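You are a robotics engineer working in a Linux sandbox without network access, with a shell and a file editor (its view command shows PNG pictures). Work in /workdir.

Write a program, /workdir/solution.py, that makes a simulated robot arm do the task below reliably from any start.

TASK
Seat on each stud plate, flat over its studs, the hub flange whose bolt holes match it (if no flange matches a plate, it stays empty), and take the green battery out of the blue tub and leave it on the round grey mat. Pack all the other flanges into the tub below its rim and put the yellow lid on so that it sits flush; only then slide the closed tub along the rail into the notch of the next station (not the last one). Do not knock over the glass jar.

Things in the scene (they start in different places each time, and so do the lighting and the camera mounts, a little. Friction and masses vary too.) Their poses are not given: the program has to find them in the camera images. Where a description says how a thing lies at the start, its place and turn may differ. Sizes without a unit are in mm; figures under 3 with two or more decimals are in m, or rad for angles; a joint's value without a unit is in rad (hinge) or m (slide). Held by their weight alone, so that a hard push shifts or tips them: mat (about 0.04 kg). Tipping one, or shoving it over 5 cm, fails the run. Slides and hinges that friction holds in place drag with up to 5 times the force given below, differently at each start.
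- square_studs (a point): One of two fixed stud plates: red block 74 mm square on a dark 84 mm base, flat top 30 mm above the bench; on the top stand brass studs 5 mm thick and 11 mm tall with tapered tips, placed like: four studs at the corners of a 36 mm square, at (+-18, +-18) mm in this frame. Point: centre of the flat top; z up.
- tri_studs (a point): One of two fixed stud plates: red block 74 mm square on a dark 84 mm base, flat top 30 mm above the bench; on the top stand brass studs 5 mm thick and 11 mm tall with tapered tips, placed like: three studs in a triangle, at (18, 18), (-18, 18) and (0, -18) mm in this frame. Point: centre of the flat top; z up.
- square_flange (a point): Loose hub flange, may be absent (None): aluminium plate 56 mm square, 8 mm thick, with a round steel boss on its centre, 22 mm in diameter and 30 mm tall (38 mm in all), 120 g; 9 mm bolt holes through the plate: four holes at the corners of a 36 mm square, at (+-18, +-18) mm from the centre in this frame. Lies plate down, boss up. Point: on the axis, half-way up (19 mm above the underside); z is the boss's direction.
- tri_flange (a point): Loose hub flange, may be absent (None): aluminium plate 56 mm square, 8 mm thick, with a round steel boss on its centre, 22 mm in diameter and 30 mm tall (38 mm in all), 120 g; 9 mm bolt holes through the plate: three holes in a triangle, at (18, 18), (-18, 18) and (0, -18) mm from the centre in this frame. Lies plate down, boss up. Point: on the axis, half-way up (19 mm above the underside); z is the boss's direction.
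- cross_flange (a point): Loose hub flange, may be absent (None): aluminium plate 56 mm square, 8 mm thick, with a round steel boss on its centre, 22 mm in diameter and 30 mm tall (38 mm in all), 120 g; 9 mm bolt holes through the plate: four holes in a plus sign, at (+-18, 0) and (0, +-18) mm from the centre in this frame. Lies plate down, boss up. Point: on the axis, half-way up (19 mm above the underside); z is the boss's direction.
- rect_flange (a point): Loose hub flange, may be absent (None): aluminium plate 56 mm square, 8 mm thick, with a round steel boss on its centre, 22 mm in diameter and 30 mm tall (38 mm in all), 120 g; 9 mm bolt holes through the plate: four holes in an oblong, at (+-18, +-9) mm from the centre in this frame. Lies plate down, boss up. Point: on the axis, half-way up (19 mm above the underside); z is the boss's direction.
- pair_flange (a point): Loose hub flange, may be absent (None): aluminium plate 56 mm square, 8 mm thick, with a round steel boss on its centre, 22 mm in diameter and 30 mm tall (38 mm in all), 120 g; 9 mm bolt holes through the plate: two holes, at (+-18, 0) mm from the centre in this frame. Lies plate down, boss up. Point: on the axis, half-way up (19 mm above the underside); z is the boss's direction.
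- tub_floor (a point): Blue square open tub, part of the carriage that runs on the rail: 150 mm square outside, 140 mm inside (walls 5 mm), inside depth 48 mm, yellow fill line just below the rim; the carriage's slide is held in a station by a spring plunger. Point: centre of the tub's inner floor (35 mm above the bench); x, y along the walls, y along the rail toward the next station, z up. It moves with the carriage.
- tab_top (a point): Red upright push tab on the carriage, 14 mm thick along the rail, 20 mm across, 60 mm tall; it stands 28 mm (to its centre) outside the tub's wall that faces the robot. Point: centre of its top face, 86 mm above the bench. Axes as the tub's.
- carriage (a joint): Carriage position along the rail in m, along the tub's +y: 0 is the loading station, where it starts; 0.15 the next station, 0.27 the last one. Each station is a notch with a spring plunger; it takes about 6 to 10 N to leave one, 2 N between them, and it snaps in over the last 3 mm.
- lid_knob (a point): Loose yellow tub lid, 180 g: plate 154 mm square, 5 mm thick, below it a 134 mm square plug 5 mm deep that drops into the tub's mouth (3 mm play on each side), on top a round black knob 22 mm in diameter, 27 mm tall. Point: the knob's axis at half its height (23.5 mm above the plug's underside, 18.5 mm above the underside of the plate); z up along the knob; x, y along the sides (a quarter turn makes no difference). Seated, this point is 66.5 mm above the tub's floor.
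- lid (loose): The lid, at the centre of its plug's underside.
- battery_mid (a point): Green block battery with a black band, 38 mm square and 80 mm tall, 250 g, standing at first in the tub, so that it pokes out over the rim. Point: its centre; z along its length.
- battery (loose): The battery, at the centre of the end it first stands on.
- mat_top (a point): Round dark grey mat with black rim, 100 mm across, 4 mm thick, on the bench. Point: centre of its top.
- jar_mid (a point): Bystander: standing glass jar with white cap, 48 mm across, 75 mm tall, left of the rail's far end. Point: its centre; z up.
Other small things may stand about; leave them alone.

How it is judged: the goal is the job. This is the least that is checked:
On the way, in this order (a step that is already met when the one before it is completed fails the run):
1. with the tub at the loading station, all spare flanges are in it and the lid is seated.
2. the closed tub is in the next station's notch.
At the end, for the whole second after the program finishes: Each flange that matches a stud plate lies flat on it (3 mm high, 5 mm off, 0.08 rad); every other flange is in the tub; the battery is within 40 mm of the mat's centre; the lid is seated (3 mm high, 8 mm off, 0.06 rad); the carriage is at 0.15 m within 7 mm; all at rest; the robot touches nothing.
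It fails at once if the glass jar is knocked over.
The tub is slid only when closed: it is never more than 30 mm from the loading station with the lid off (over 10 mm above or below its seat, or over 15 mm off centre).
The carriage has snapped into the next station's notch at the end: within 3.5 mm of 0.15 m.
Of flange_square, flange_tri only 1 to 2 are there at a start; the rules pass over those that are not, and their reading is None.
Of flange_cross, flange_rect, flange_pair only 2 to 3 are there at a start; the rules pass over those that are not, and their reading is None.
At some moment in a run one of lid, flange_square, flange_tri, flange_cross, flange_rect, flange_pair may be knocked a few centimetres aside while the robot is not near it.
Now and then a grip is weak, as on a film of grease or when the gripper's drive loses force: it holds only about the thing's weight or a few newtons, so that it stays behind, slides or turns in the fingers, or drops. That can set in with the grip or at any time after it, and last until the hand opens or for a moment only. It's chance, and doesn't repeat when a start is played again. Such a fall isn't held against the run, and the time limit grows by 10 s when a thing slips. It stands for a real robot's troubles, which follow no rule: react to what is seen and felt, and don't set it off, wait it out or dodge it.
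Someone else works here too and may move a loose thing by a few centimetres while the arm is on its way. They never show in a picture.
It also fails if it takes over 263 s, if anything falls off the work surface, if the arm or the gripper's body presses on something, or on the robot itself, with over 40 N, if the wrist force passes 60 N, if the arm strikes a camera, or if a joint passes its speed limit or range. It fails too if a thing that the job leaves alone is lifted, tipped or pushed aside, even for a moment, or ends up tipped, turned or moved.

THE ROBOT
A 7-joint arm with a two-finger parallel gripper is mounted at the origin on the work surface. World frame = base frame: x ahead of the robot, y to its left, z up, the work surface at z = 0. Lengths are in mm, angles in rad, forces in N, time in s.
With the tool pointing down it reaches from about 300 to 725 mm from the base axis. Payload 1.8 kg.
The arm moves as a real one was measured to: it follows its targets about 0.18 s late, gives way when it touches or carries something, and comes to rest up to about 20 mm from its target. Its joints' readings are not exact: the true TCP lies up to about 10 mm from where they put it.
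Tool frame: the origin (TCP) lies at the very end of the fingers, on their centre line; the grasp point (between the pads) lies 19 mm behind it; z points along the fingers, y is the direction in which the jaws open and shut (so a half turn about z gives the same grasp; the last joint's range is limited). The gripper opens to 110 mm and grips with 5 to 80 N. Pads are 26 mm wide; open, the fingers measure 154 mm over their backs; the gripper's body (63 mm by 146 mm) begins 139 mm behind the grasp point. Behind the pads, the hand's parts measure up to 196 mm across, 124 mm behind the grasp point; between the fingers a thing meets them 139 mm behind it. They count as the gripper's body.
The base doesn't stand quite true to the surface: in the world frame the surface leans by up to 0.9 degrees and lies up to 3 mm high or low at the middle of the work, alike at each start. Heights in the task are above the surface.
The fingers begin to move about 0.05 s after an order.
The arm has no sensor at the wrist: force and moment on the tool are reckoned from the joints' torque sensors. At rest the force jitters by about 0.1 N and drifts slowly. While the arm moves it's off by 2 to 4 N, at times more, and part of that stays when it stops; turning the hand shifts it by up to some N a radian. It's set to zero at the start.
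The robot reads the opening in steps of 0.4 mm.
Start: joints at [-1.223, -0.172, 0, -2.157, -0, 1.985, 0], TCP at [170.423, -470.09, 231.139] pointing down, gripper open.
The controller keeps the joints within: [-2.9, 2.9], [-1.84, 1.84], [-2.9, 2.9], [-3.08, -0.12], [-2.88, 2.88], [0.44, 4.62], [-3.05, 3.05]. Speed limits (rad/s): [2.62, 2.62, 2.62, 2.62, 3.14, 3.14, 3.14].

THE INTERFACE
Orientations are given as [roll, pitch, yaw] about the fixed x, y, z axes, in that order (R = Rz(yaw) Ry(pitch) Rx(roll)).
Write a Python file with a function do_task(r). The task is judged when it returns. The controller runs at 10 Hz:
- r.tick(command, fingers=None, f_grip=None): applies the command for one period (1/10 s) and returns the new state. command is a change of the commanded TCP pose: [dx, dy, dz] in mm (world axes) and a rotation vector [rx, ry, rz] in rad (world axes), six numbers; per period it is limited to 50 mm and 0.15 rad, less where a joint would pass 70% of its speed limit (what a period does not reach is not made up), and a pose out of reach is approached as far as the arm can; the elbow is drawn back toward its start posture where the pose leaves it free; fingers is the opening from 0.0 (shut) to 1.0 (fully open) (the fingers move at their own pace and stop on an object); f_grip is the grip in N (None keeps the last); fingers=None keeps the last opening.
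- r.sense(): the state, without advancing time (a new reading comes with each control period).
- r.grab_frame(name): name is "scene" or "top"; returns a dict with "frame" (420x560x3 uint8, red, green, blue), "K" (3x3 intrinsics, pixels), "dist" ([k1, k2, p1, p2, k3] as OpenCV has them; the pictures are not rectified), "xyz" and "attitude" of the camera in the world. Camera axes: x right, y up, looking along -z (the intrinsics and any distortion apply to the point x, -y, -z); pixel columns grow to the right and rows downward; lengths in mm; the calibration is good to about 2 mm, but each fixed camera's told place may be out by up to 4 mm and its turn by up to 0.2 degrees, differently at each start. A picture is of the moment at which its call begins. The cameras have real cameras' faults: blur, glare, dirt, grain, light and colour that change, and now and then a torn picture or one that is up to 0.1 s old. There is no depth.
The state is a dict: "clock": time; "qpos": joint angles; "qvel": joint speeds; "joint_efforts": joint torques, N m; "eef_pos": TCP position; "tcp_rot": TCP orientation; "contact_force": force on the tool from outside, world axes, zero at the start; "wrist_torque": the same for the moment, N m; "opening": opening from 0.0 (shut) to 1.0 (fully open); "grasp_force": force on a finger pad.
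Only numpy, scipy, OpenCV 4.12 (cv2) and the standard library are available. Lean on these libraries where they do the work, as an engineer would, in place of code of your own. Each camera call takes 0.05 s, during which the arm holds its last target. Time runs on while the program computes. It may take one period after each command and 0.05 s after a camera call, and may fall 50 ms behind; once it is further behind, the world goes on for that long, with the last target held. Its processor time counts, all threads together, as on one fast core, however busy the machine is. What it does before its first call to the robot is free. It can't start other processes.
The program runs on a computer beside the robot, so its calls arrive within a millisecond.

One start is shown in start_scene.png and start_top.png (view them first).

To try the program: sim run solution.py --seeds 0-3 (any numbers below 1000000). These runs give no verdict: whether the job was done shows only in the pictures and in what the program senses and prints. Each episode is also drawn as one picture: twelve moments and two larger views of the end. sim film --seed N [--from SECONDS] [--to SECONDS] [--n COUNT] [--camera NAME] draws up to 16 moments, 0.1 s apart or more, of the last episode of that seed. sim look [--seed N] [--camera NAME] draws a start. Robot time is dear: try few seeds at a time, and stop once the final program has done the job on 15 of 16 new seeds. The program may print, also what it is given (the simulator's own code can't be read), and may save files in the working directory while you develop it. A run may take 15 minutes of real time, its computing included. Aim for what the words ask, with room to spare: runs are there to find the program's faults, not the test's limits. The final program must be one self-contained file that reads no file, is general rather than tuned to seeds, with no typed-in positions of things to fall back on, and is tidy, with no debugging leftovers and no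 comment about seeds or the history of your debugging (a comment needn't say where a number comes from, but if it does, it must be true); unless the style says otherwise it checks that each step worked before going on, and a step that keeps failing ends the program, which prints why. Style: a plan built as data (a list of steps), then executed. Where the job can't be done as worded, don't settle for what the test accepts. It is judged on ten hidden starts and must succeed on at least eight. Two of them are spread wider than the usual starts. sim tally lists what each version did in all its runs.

View /workdir/start_scene.png

View /workdir/start_top.png

```bash
cd /workdir; ls -la; sim --help; sim run --help; sim look --help; sim film --help; nproc; python3 -c "import cv2,scipy,numpy,sys;print(cv2.__version__,scipy.__version__,numpy.__version__,sys.version)"; pip list 2>/dev/null
```

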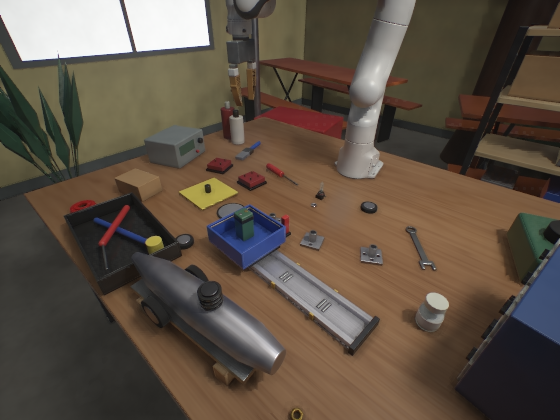

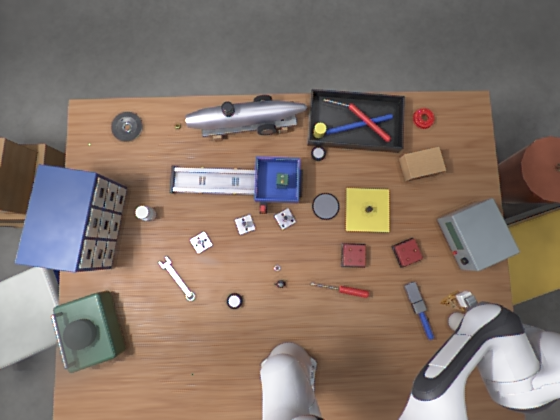

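```text
total 520
drwxr-xr-x  3 agent agent   4096 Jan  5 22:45 .
drwxr-xr-x 23 root  root    4096 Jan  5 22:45 ..
drwxr-xr-x  2 agent agent   4096 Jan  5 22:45 pics
-rw-r--r--  1 agent agent 257194 Jan  1  1970 start_scene.png
-rw-r--r--  1 agent agent 261429 Jan  1  1970 start_top.png
usage: sim [-h] {run,look,film,tally} ...

positional arguments:
  {run,look,film,tally}

options:
  -h, --help            show this help message and exit
usage: sim run [-h] [--seeds SEEDS] [--film] program

positional arguments:
  program

options:
  -h, --help     show this help message and exit
  --seeds SEEDS
  --film
usage: sim look [-h] [--seed SEED] [--camera CAMERA]

options:
  -h, --help       show this help message and exit
  --seed SEED
  --camera CAMERA
usage: sim film [-h] [--seed SEED] [--from START] [--to STOP] [--n N]
                [--camera CAMERA]

options:
  -h, --help       show this help message and exit
  --seed SEED
  --from START
  --to STOP
  --n N
  --camera CAMERA
4
4.12.0 1.16.1 2.3.5 3.13.15 (main, Aug  5 2026, 12:25:43) [GCC 15.3.0]
```

```bash
cd /workdir; mkdir -p d; cat > cap.py <<'E'
import numpy as np, pickle, time, os
def do_task(r):
    s=r.sense(); print(s)
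    out={'top':[], 'scene':[]}
    for i in range(12):
        for c in out: out[c].append(r.grab_frame(c))
        r.tick([0]*6)
    for c in out: print(c,{k:v for k,v in out[c][0].items() if k!='frame'})
    n=len([f for f in os.listdir('d') if f.startswith('cap')])
    pickle.dump(out,open('d/cap_%.2f.pkl'%out['top'][0]['xyz'][0],'wb'))
E
sim run cap.py --seeds 0-5; ls d pics; sim tally
```

```text
seed 0: ran (3.7 s)
  peaks (forces smoothed over 0.04 s; joint_speed as a share of its limit): {'wrist_N': 0.06, 'joint_speed': 0.0}
  printed:
    {'clock': 0.0, 'qpos': array([-1.22300114e+00, -1.68053946e-01,  2.31051962e-06, -2.15609570e+00,
            7.37129142e-08,  1.98542500e+00,  2.13809212e-06]), 'qvel': array([-0.00170229, -0.00097788, -0.00121953, -0.00060085,  0.00096003,
            0.00252231,  0.00053131]), 'joint_efforts': array([ -0.20282251, -27.41081864,  -0.38205774,  25.32704228,
             0.73248278,   2.6781487 ,  -0.04711747]), 'eef_pos': array([ 170.43419726, -470.11863791,  229.62705833]), 'tcp_rot': array([ 3.14159233e+00,  2.61675113e-03, -1.22300103e+00]), 'contact_force': array([0., 0., 0.]), 'wrist_torque': array([-0.00350954, -0.0022701 , -0.00527891]), 'grasp_force': 0.0, 'opening': 1.0002533936651583}
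    top {'K': array([[341.34625,   0.     , 278.51125],
           [  0.     , 340.92625, 211.2325 ],
           [  0.     ,   0.     ,   1.     ]]), 'dist': array([-5.351e-02,  6.217e-02,  3.000e-05,  8.800e-04, -2.040e-02]), 'xyz': array([ 372.49510582,   18.53375844, 1211.48577688]), 'attitude': array([ 0.12111131,  0.00284893, -1.57671016])}
    scene {'K': array([[288.32222222,   0.        , 279.5       ],
           [  0.        , 288.32222222, 209.5       ],
           [  0.        ,   0.        ,   1.        ]]), 'dist': array([-0.0091,  0.0116,  0.    ,  0.    ,  0.    ]), 'xyz': array([1002.61608076,  481.31495929,  587.17672883]), 'attitude': array([ 0.91538503, -0.00677867,  2.29928299])}
seed 1: ran (3.7 s)
  peaks (forces smoothed over 0.04 s; joint_speed as a share of its limit): {'wrist_N': 0.06, 'joint_speed': 0.0}
  printed:
    {'clock': 0.0, 'qpos': array([-1.22299971e+00, -1.68052632e-01,  3.11353292e-07, -2.15609712e+00,
            4.78663747e-07,  1.98542879e+00, -6.95358204e-07]), 'qvel': array([-0.00146115, -0.00036547,  0.00192663,  0.00082573,  0.00116703,
            0.00127059,  0.00100375]), 'joint_efforts': array([ -0.20122033, -27.39889687,  -0.37632651,  25.34123382,
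             0.74310255,   2.68272749,  -0.04730413]), 'eef_pos': array([ 170.43428057, -470.11921824,  229.6260587 ]), 'tcp_rot': array([-3.14159227e+00,  2.61570006e-03, -1.22299890e+00]), 'contact_force': array([0., 0., 0.]), 'wrist_torque': array([ 0.00520928, -0.01191858,  0.00352623]), 'grasp_force': 0.0, 'opening': 1.0002533936651583}
    top {'K': array([[341.34625,   0.     , 278.51125],
           [  0.     , 340.92625, 211.2325 ],
           [  0.     ,   0.     ,   1.     ]]), 'dist': array([-5.351e-02,  6.217e-02,  3.000e-05,  8.800e-04, -2.040e-02]), 'xyz': array([ 357.33457565,   28.23966488, 1234.09590476]), 'attitude': array([ 0.1301333 ,  0.00698369, -1.59088909])}
    scene {'K': array([[288.32222222,   0.        , 279.5       ],
           [  0.        , 288.32222222, 209.5       ],
           [  0.        ,   0.        ,   1.        ]]), 'dist': array([-0.0091,  0.0116,  0.    ,  0.    ,  0.    ]), 'xyz': array([1004.75087429,  459.49716474,  550.62096084]), 'attitude': array([ 0.93374663, -0.00658886,  2.26021204])}
seed 2: ran (3.7 s)
  peaks (forces smoothed over 0.04 s; joint_speed as a share of its limit): {'wrist_N': 0.06, 'joint_speed': 0.0}
  printed:
    {'clock': 0.0, 'qpos': array([-1.22299778e+00, -1.68052583e-01,  1.23333319e-06, -2.15609583e+00,
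           -1.08096796e-06,  1.98542994e+00,  2.59994849e-07]), 'qvel': array([ 0.0009747 ,  0.00029248,  0.00113441, -0.00180305,  0.00096346,
            0.00042918,  0.00049401]), 'joint_efforts': array([ -0.20303759, -27.40983971,  -0.39414454,  25.32691224,
             0.73574888,   2.67895781,  -0.06001275]), 'eef_pos': array([ 170.43550843, -470.11978381,  229.62674418]), 'tcp_rot': array([ 3.14159146e+00,  2.61330583e-03, -1.22299638e+00]), 'contact_force': array([0., 0., 0.]), 'wrist_torque': array([ 0.00131194,  0.00684447, -0.00372775]), 'grasp_force': 0.0, 'opening': 1.0002533936651583}
    top {'K': array([[341.34625,   0.     , 278.51125],
           [  0.     , 340.92625, 211.2325 ],
           [  0.     ,   0.     ,   1.     ]]), 'dist': array([-5.351e-02,  6.217e-02,  3.000e-05,  8.800e-04, -2.040e-02]), 'xyz': array([ 366.99288001,   46.13590558, 1237.313872  ]), 'attitude': array([ 0.12456835, -0.02217496, -1.5560776 ])}
    scene {'K': array([[288.32222222,   0.        , 279.5       ],
           [  0.        , 288.32222222, 209.5       ],
           [  0.        ,   0.        ,   1.        ]]), 'dist': array([-0.0091,  0.0116,  0.    ,  0.    ,  0.    ]), 'xyz': array([1022.63422404,  485.92052962,  575.06458861]), 'attitude': array([0.93518963, 0.02136396, 2.29514961])}
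seed 3: ran (3.7 s)
  peaks (forces smoothed over 0.04 s; joint_speed as a share of its limit): {'wrist_N': 0.06, 'joint_speed': 0.0}
  printed:
    {'clock': 0.0, 'qpos': array([-1.22299917e+00, -1.68052841e-01, -1.98454691e-07, -2.15609599e+00,
            2.40802504e-06,  1.98542804e+00,  7.12023430e-07]), 'qvel': array([ 0.00011393,  0.00061794, -0.00017925, -0.00141911,  0.00016454,
           -0.00098448,  0.00027896]), 'joint_efforts': array([ -0.19093388, -27.4047487 ,  -0.38792032,  25.31602465,
             0.73543894,   2.68587751,  -0.044816  ]), 'eef_pos': array([ 170.43490276, -470.11925107,  229.6266304 ]), 'tcp_rot': array([-3.14159042e+00,  2.61511621e-03, -1.22300104e+00]), 'contact_force': array([0., 0., 0.]), 'wrist_torque': array([-0.003467  , -0.00481976, -0.00737024]), 'grasp_force': 0.0, 'opening': 1.0002533936651583}
    top {'K': array([[341.34625,   0.     , 278.51125],
           [  0.     , 340.92625, 211.2325 ],
           [  0.     ,   0.     ,   1.     ]]), 'dist': array([-5.351e-02,  6.217e-02,  3.000e-05,  8.800e-04, -2.040e-02]), 'xyz': array([ 380.24780269,   29.20659048, 1238.63762724]), 'attitude': array([ 0.09569749,  0.01397755, -1.54745569])}
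    scene {'K': array([[288.32222222,   0.        , 279.5       ],
           [  0.        , 288.32222222, 209.5       ],
           [  0.        ,   0.        ,   1.        ]]), 'dist': array([-0.0091,  0.0116,  0.    ,  0.    ,  0.    ]), 'xyz': array([1021.20113723,  470.02274685,  576.10816177]), 'attitude': array([0.92551029, 0.00632272, 2.2851089 ])}
seed 4: ran (3.7 s)
  peaks (forces smoothed over 0.04 s; joint_speed as a share of its limit): {'wrist_N': 0.06, 'joint_speed': 0.0}
  printed:
    {'clock': 0.0, 'qpos': array([-1.22299937e+00, -1.68052572e-01,  8.28532543e-07, -2.15609484e+00,
            7.77694686e-07,  1.98542794e+00, -2.39878874e-06]), 'qvel': array([-0.00053004, -0.00102722, -0.00061088, -0.00021194,  0.00079699,
           -0.00031145,  0.00027469]), 'joint_efforts': array([ -0.19875925, -27.41948806,  -0.39227692,  25.32909855,
             0.73001557,   2.69465258,  -0.0629008 ]), 'eef_pos': array([ 170.43498001, -470.11968141,  229.62702932]), 'tcp_rot': array([-3.14159207e+00,  2.61433370e-03, -1.22299647e+00]), 'contact_force': array([0., 0., 0.]), 'wrist_torque': array([ 0.01368962, -0.00983246,  0.01470109]), 'grasp_force': 0.0, 'opening': 1.0002533936651583}
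    top {'K': array([[341.34625,   0.     , 278.51125],
           [  0.     , 340.92625, 211.2325 ],
           [  0.     ,   0.     ,   1.     ]]), 'dist': array([-5.351e-02,  6.217e-02,  3.000e-05,  8.800e-04, -2.040e-02]), 'xyz': array([ 357.95654778,   15.40624448, 1238.29920419]), 'attitude': array([ 0.13330205,  0.01891872, -1.55740786])}
    scene {'K': array([[288.32222222,   0.        , 279.5       ],
           [  0.        , 288.32222222, 209.5       ],
           [  0.        ,   0.        ,   1.        ]]), 'dist': array([-0.0091,  0.0116,  0.    ,  0.    ,  0.    ]), 'xyz': array([1018.99758581,  495.72177784,  574.15060854]), 'attitude': array([0.9488115 , 0.00677501, 2.2632698 ])}
seed 5: ran (3.7 s)
  peaks (forces smoothed over 0.04 s; joint_speed as a share of its limit): {'wrist_N': 0.06, 'joint_speed': 0.0}
  printed:
    {'clock': 0.0, 'qpos': array([-1.22299906e+00, -1.68054092e-01,  4.55787247e-07, -2.15609818e+00,
            1.05001399e-06,  1.98542614e+00, -2.83296896e-06]), 'qvel': array([-0.00086209, -0.00175668,  0.00064763, -0.00062656,  0.00089141,
           -0.00206094, -0.0006814 ]), 'joint_efforts': array([ -0.19378671, -27.42238365,  -0.38135043,  25.31053712,
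             0.72786426,   2.67599706,  -0.04225237]), 'eef_pos': array([ 170.43438346, -470.11787597,  229.62605959]), 'tcp_rot': array([-3.14159176e+00,  2.61795045e-03, -1.22299620e+00]), 'contact_force': array([0., 0., 0.]), 'wrist_torque': array([-0.00115693,  0.00309674,  0.0049641 ]), 'grasp_force': 0.0, 'opening': 1.0002533936651583}
    top {'K': array([[341.34625,   0.     , 278.51125],
           [  0.     , 340.92625, 211.2325 ],
           [  0.     ,   0.     ,   1.     ]]), 'dist': array([-5.351e-02,  6.217e-02,  3.000e-05,  8.800e-04, -2.040e-02]), 'xyz': array([ 366.29803748,   40.7779279 , 1225.55648662]), 'attitude': array([ 0.11618149, -0.01210959, -1.58569476])}
    scene {'K': array([[288.32222222,   0.        , 279.5       ],
           [  0.        , 288.32222222, 209.5       ],
           [  0.        ,   0.        ,   1.        ]]), 'dist': array([-0.0091,  0.0116,  0.    ,  0.    ,  0.    ]), 'xyz': array([1008.0686846 ,  467.91154862,  573.84682746]), 'attitude': array([ 0.93109113, -0.01922839,  2.31800877])}
seed 0 drawn, picture: /workdir/pics/film_6_0.png
seed 1 drawn, picture: /workdir/pics/film_6_1.png
seed 2 drawn, picture: /workdir/pics/film_6_2.png
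seed 3 drawn, picture: /workdir/pics/film_6_3.png
seed 4 drawn, picture: /workdir/pics/film_6_4.png
seed 5 drawn, picture: /workdir/pics/film_6_5.png
6 run
d:
cap_357.33.pkl
cap_357.96.pkl
cap_366.30.pkl
cap_366.99.pkl
cap_372.50.pkl
cap_380.25.pkl

pics:
film_6_0.png
film_6_1.png
film_6_2.png
film_6_3.png
film_6_4.png
film_6_5.png
version 1, cap.py: 6 runs, on seeds 0-5; peak wrist force 0 N, highest fall 0 mm, largest shift of a thing to be left alone 0 mm
The program as it stands hasn't run.
```

```bash
cd /workdir; cd d; mv cap_372.50.pkl s0.pkl; mv cap_357.33.pkl s1.pkl; mv cap_366.99.pkl s2.pkl; mv cap_380.25.pkl s3.pkl; mv cap_357.96.pkl s4.pkl; mv cap_366.30.pkl s5.pkl; cd ..
cat > v.py <<'E'
import pickle,numpy as np,cv2
rows=[];rs=[]
for s in range(6):
    d=pickle.load(open(f'd/s{s}.pkl','rb'))
    m=np.median([f['frame'] for f in d['top']],0).astype(np.uint8)
    rows.append(cv2.resize(m[130:330,120:460],None,fx=2.8,fy=2.8,interpolation=cv2.INTER_CUBIC))
    m=np.median([f['frame'] for f in d['scene']],0).astype(np.uint8)
    rs.append(cv2.resize(m[130:350,130:470],None,fx=2.8,fy=2.8,interpolation=cv2.INTER_CUBIC))
for n,r in(('a',rows),('b',rs)):
    cv2.imwrite(f'{n}.png',np.vstack([np.hstack(r[i:i+2]) for i in (0,2,4)])[...,::-1])
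E
python3 v.py
```

View /workdir/a.png

View /workdir/b.png

View /workdir/pics/film_6_0.png

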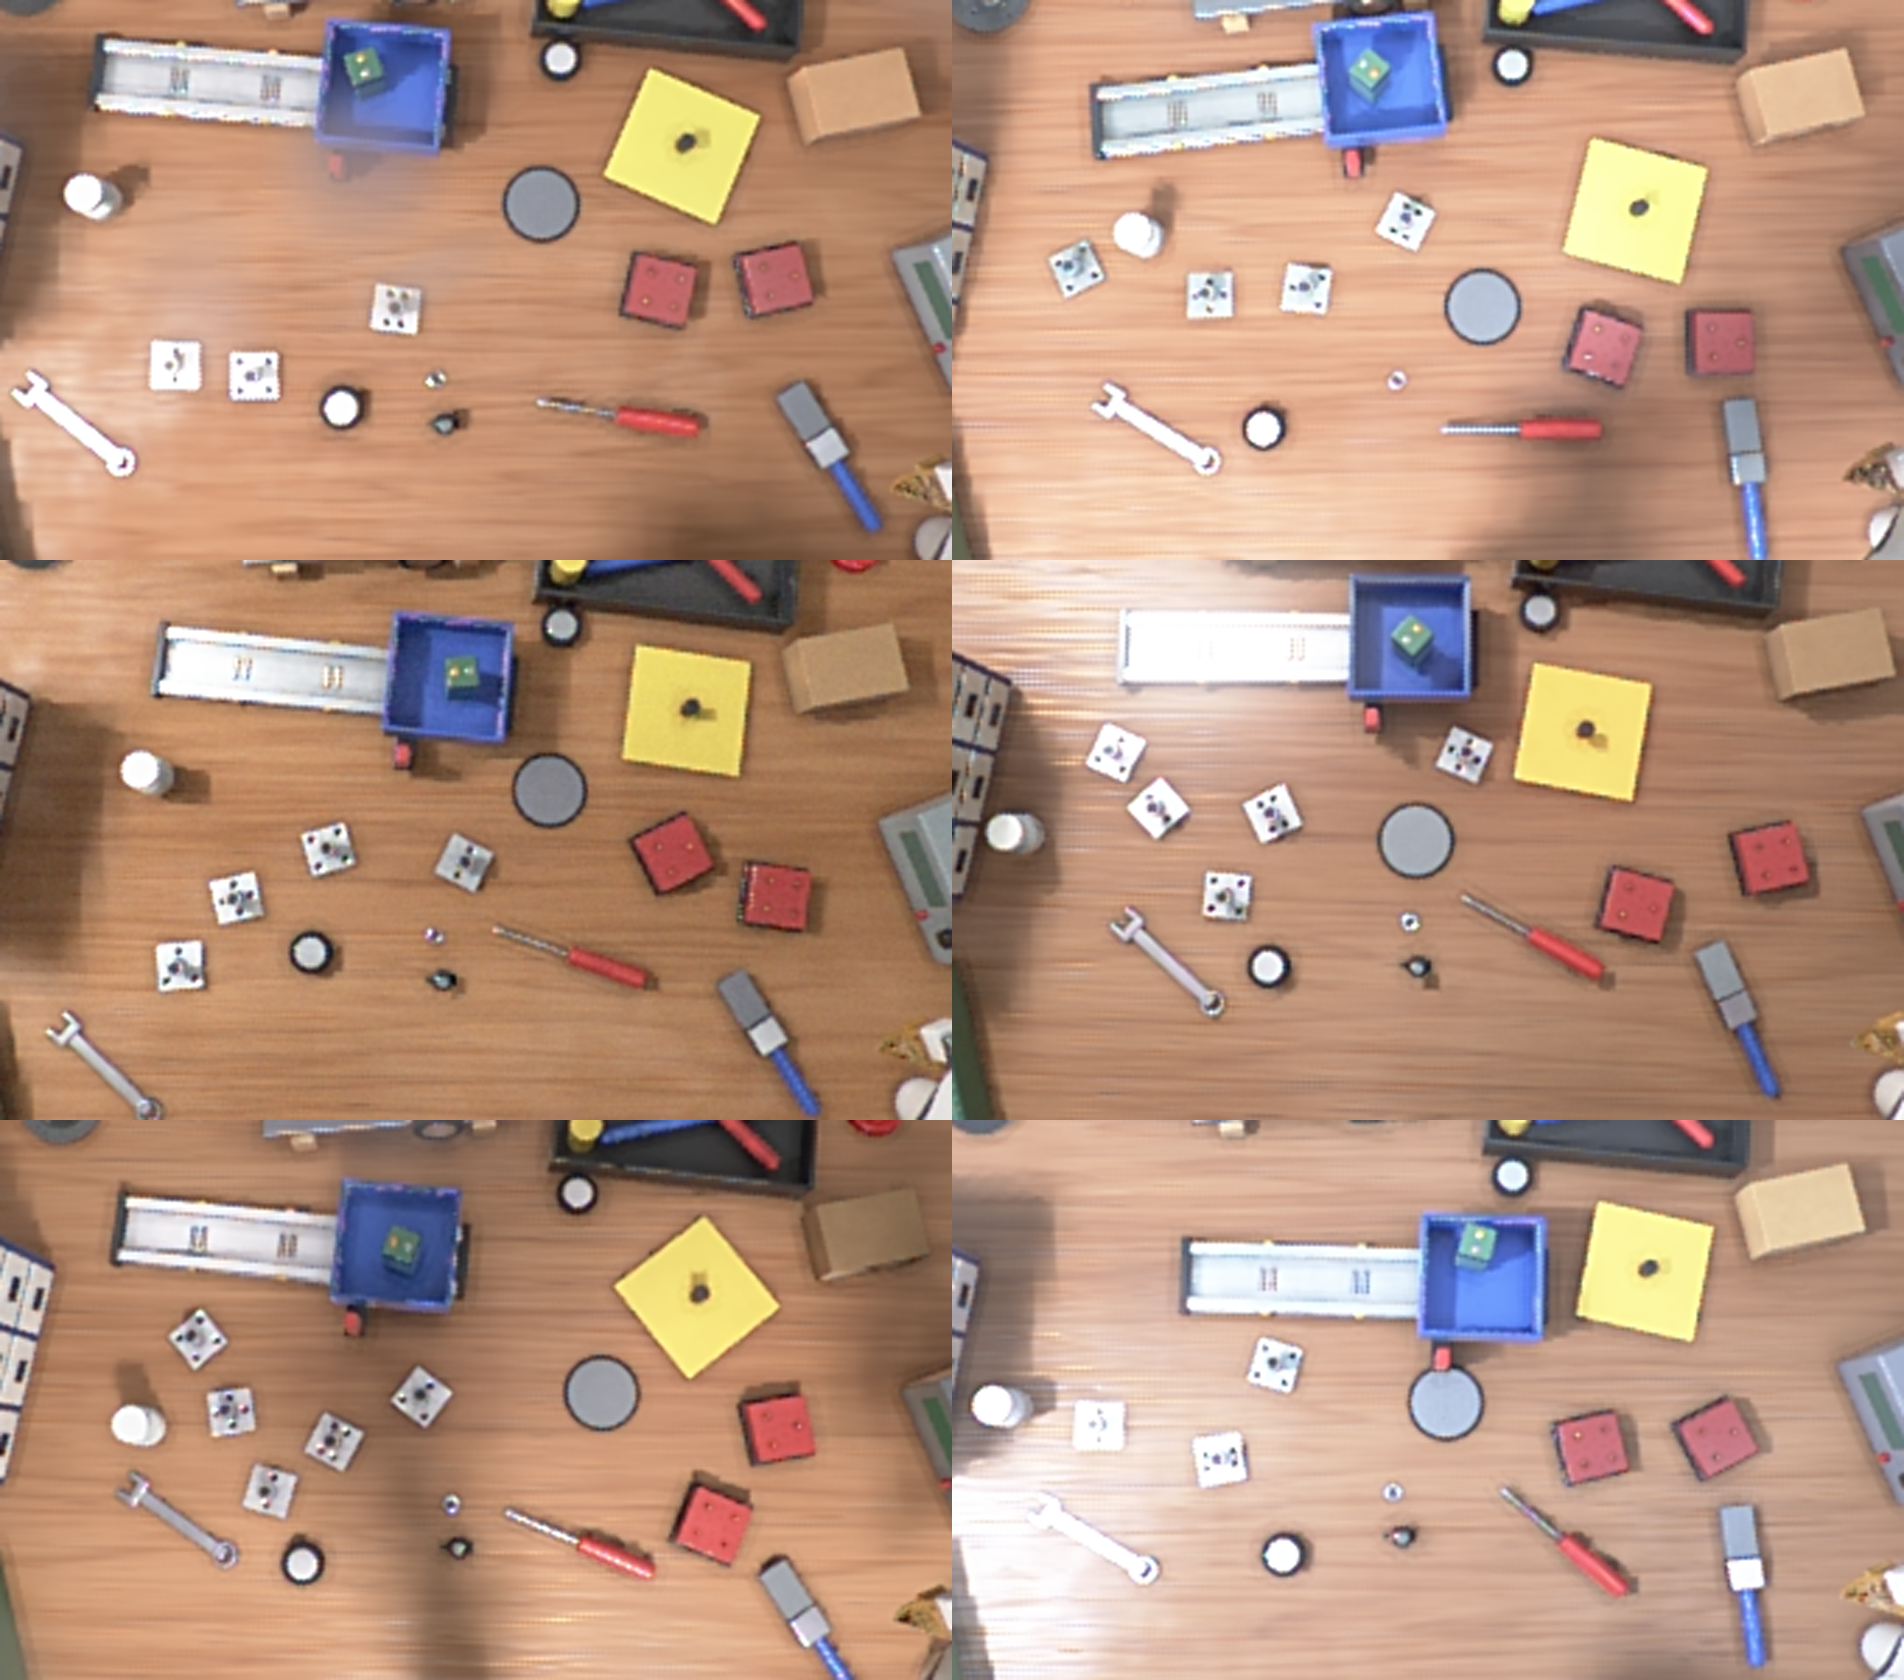

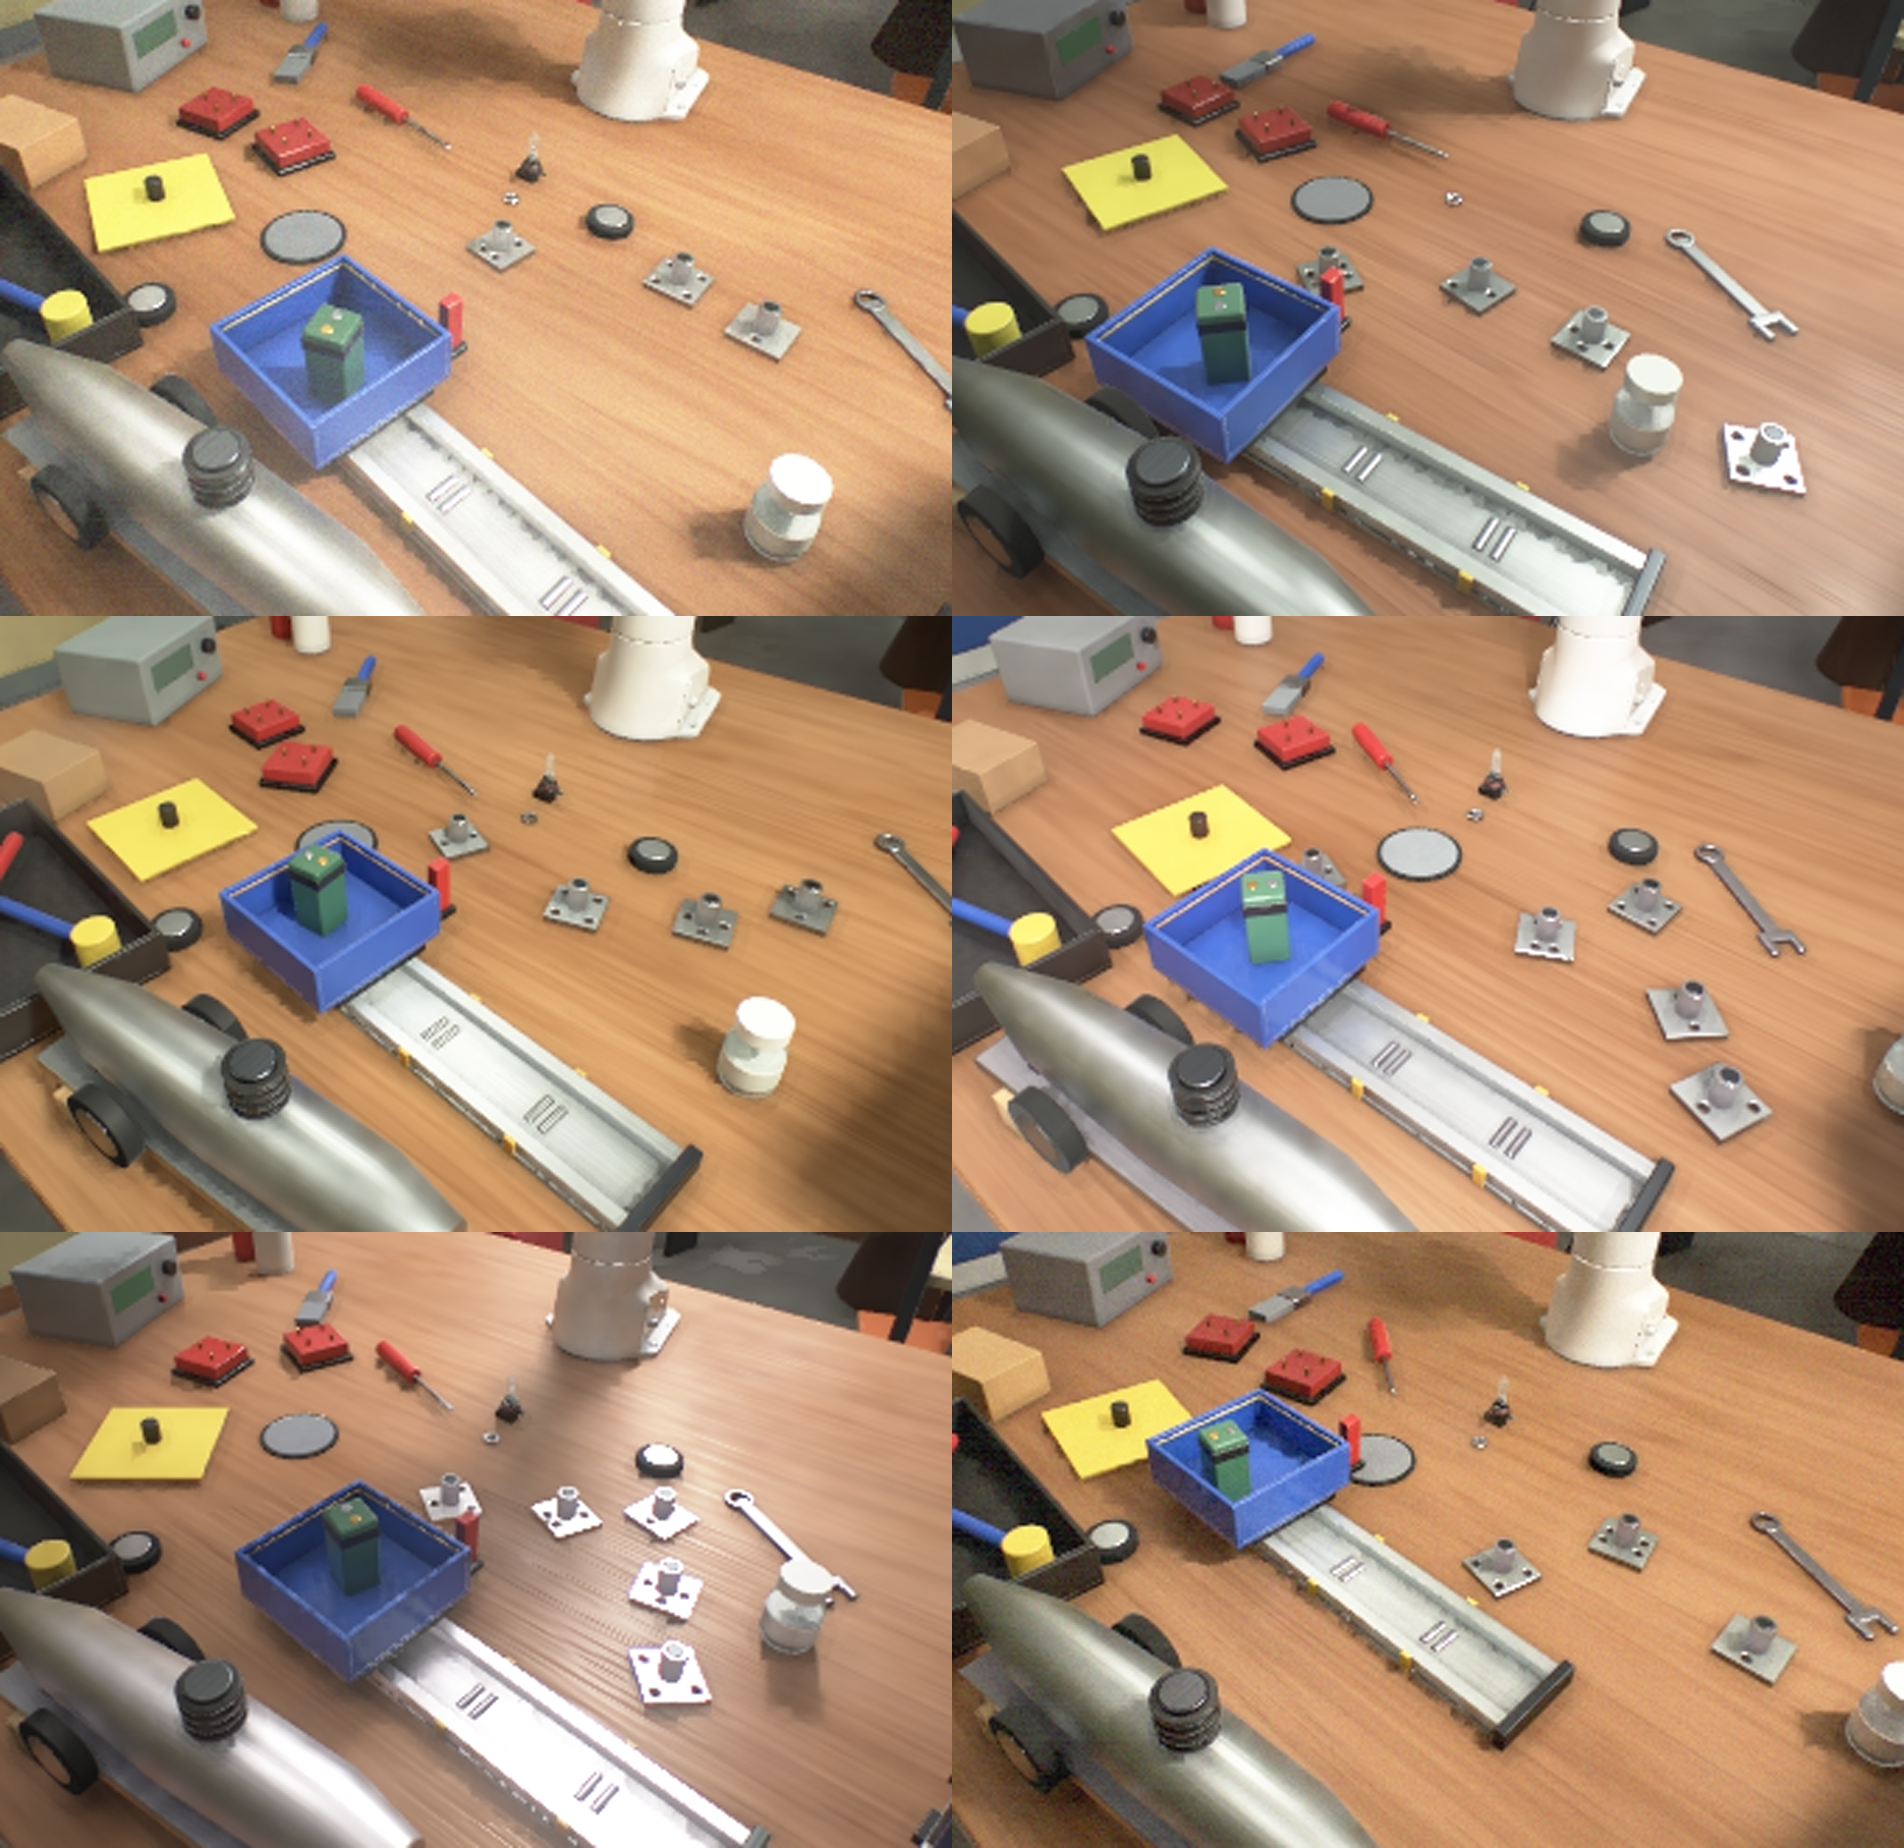

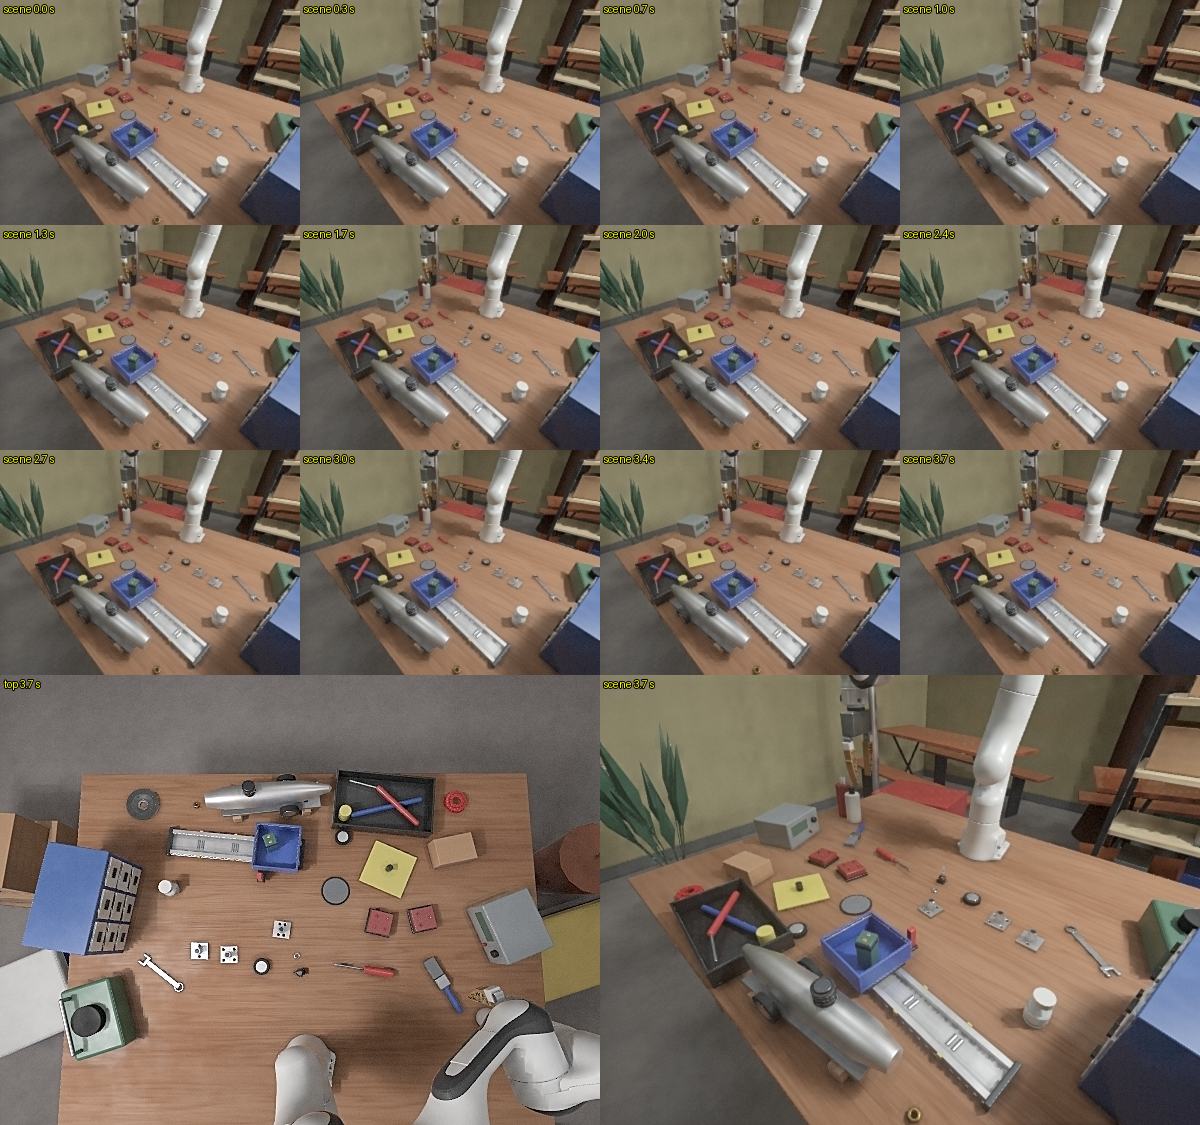

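```bash
cd /workdir; cat > geo.py <<'E'
import numpy as np, cv2, pickle
from scipy.spatial.transform import Rotation as Rot
class Cam:
    def __init__(s,f):
        s.K=f['K'];s.d=f['dist'];s.p=np.array(f['xyz']);s.R=Rot.from_euler('xyz',f['attitude']).as_matrix()@np.diag([1,-1,-1.])
    def proj(s,P):
        P=np.asarray(P,float);c=(P-s.p)@s.R;x=c[...,0]/c[...,2];y=c[...,1]/c[...,2];r=x*x+y*y;k1,k2,p1,p2,k3=s.d
        g=1+r*(k1+r*(k2+r*k3))
        return np.stack([(x*g+2*p1*x*y+p2*(r+2*x*x))*s.K[0,0]+s.K[0,2],(y*g+p1*(r+2*y*y)+2*p2*x*y)*s.K[1,1]+s.K[1,2]],-1)
def ortho(c,im,z,x0=150,x1=800,y0=-550,y1=600,st=1.25):
    X,Y=np.meshgrid(np.arange(x1,x0,-st),np.arange(y1,y0,-st),indexing='ij')
    uv=c.proj(np.stack([X,Y,0*X+z],-1)).astype(np.float32)
    return cv2.remap(im,uv,None,cv2.INTER_CUBIC)
E
cat > v.py <<'E'
from geo import *
R=[]
for s in (0,3,5):
    d=pickle.load(open(f'd/s{s}.pkl','rb'));row=[]
    for c in d:
        m=np.median([f['frame'] for f in d[c]],0).astype(np.uint8)
        print(c,[round(f['frame'].mean(),1) for f in d[c]],[round(np.abs(f['frame']-m.astype(float)).mean(),1) for f in d[c]], np.ptp([f['xyz'] for f in d[c]],axis=0))
        o=ortho(Cam(d[c][0]),m,8)
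        for x in range(200,800,100):
            for y in range(-500,600,100): cv2.circle(o,(int((600-y)/1.25),int((800-x)/1.25)),2 if y else 4,(0,255,0),-1)
        row.append(o)
    R.append(np.hstack(row))
cv2.imwrite('a.png',np.vstack(R)[...,::-1])
E
python3 v.py
cat > e1.py <<'E'
import numpy as np, pickle
from scipy.spatial.transform import Rotation as Rot
def do_task(r):
    s=r.sense(); log=[]; shots=[]
    cp=np.array([170.423,-470.09,231.139]); cR=Rot.from_euler('xyz',[np.pi,0,-1.223])
    def tick(dp,dr,f=None):
        nonlocal cp,cR,s
        s=r.tick(list(dp)+list(dr),fingers=f); cp=cp+dp; cR=Rot.from_rotvec(dr)*cR
        log.append((cp.copy(),cR.as_quat(),s))
    def go(p,yaw,n,f=None,wait=10):
        D=np.array(p)-cp; W=(Rot.from_euler('xyz',[np.pi,0,yaw])*cR.inv()).as_rotvec()
        u=np.diff((1-np.cos(np.linspace(0,np.pi,n+1)))/2)
        for k in u: tick(D*k,W*k,f)
        for k in range(wait): tick(np.zeros(3),np.zeros(3))
        print(np.round(cp,1),np.round(s['eef_pos']-cp,1),np.round((Rot.from_euler('xyz',s['tcp_rot'])*cR.inv()).as_rotvec(),3),np.round(s['contact_force'],1),np.round(s['qpos'],2))
    def shot(): shots.append((s,{c:[r.grab_frame(c) for i in range(3)] for c in('top','scene')}))
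    shot()
    go([400,-300,200],0,20); go([400,-300,80],0,10,.2); shot()
    go([400,-300,80],-1.57,18); shot()
    go([400,-300,80],-1.57,2,1.); shot()
    go([420,0,120],0,15,.5); shot()
    go([420,250,80],0,15,.5); shot()
    go([420,250,80],1.57,18,.0); shot()
    for ax in range(3):
        for sg in (1,-1):
            for i in range(15): tick(np.eye(3)[ax]*sg,np.zeros(3))
            for i in range(4): tick(np.zeros(3),np.zeros(3))
    go([620,250,250],0.6,18,.5); shot()
    go([620,250,250],-0.9,18,.5); shot()
    pickle.dump((log,shots),open('d/e1.pkl','wb'))
E
sim run e1.py --seeds 0
```

View /workdir/a.png

```text
top [np.float64(140.1), np.float64(140.1), np.float64(140.1), np.float64(140.1), np.float64(140.1), np.float64(140.1), np.float64(140.1), np.float64(140.1), np.float64(140.1), np.float64(140.1), np.float64(140.1), np.float64(140.1)] [np.float64(0.2), np.float64(0.2), np.float64(0.2), np.float64(0.2), np.float64(0.2), np.float64(0.2), np.float64(0.2), np.float64(0.2), np.float64(0.2), np.float64(0.2), np.float64(0.2), np.float64(0.2)] [0. 0. 0.]
scene [np.float64(126.0), np.float64(130.7), np.float64(124.7), np.float64(146.7), np.float64(104.3), np.float64(125.5), np.float64(126.4), np.float64(93.4), np.float64(126.2), np.float64(131.2), np.float64(125.1), np.float64(126.8)] [np.float64(7.0), np.float64(10.9), np.float64(9.0), np.float64(22.2), np.float64(21.3), np.float64(7.9), np.float64(8.9), np.float64(32.0), np.float64(7.0), np.float64(11.2), np.float64(8.9), np.float64(7.8)] [0. 0. 0.]
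top [np.float64(135.9), np.float64(136.0), np.float64(136.0), np.float64(135.7), np.float64(135.9), np.float64(136.1), np.float64(135.8), np.float64(136.1), np.float64(135.9), np.float64(136.0), np.float64(136.1), np.float64(135.9)] [np.float64(1.1), np.float64(1.1), np.float64(1.1), np.float64(1.1), np.float64(1.1), np.float64(1.1), np.float64(1.1), np.float64(1.1), np.float64(1.1), np.float64(1.1), np.float64(1.1), np.float64(1.1)] [0. 0. 0.]
scene [np.float64(126.1), np.float64(126.5), np.float64(143.3), np.float64(139.2), np.float64(105.5), np.float64(126.1), np.float64(134.4), np.float64(148.0), np.float64(85.3), np.float64(126.5), np.float64(128.7), np.float64(126.2)] [np.float64(1.8), np.float64(1.6), np.float64(15.7), np.float64(11.6), np.float64(22.1), np.float64(2.0), np.float64(6.8), np.float64(20.4), np.float64(42.3), np.float64(1.6), np.float64(2.0), np.float64(1.9)] [0. 0. 0.]
top [np.float64(169.6), np.float64(169.6), np.float64(169.6), np.float64(169.6), np.float64(169.6), np.float64(169.6), np.float64(169.6), np.float64(169.6), np.float64(169.6), np.float64(169.6), np.float64(169.6), np.float64(169.6)] [np.float64(0.2), np.float64(0.2), np.float64(0.2), np.float64(0.2), np.float64(0.2), np.float64(0.2), np.float64(0.2), np.float64(0.2), np.float64(0.2), np.float64(0.2), np.float64(0.2), np.float64(0.2)] [0. 0. 0.]
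scene [np.float64(104.1), np.float64(95.0), np.float64(93.7), np.float64(106.5), np.float64(125.1), np.float64(105.2), np.float64(111.3), np.float64(104.2), np.float64(103.7), np.float64(97.9), np.float64(104.2), np.float64(103.6)] [np.float64(7.3), np.float64(11.1), np.float64(12.1), np.float64(8.1), np.float64(23.0), np.float64(7.8), np.float64(11.1), np.float64(7.5), np.float64(7.3), np.float64(9.1), np.float64(7.4), np.float64(7.4)] [0. 0. 0.]
seed 0: ran (37.8 s)
  peaks (forces smoothed over 0.04 s; joint_speed as a share of its limit): {'wrist_N': 1.3, 'joint_speed': 0.43}
  printed:
    [ 400. -300.  200.] [-8.3  4.9 -3.2] [ 0.007  0.015 -0.015] [-4.5 -2.3 -1. ] [-0.79 -0.16  0.14 -2.23  0.02  2.05 -0.65]
    [ 400. -300.   80.] [-1.9  4.1 -3.8] [ 0.023  0.011 -0.009] [-5.5 -2.   0.2] [-0.72  0.03  0.08 -2.35  0.01  2.36 -0.65]
    [ 400. -300.   80.] [-2.4  2.2 -3.6] [0.02  0.01  0.015] [ 2.4  0.7 -0.8] [-0.68  0.03  0.03 -2.35  0.01  2.36  0.9 ]
    [ 400. -300.   80.] [-2.4  2.2 -3.6] [0.02  0.01  0.015] [ 2.3  0.7 -0.7] [-0.67  0.03  0.03 -2.35  0.01  2.36  0.9 ]
    [420.  -0. 120.] [ 8.2  0.  -4.7] [-0.001 -0.008 -0.048] [-4.2 -1.4 -0.9] [-0.15 -0.27  0.15 -2.57  0.05  2.31  0.01]
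    [420. 250.  80.] [-8.  -3.3 -1.5] [ 0.002  0.016 -0.022] [-5.4 -2.3 -0.7] [ 0.28 -0.03  0.26 -2.41  0.02  2.37  0.54]
    [420. 250.  80.] [-8.9 -1.9 -1.6] [-0.     0.016 -0.054] [-4.  -7.4 -0.4] [ 0.44 -0.03  0.09 -2.41  0.02  2.37 -0.99]
    [620. 250. 250.] [ 1.7 -2.  -5.1] [-0.004 -0.016 -0.014] [-6.9 -4.1  0.6] [ 0.44  0.34 -0.07 -1.47  0.02  1.82 -0.21]
    [620. 250. 250.] [ 0.9 -1.5 -5.4] [-0.002 -0.013 -0.015] [-1.5 -0.4  0.7] [ 0.48  0.35 -0.12 -1.47  0.03  1.82  1.28]
seed 0 drawn, picture: /workdir/pics/film_7_0.png
1 run
```

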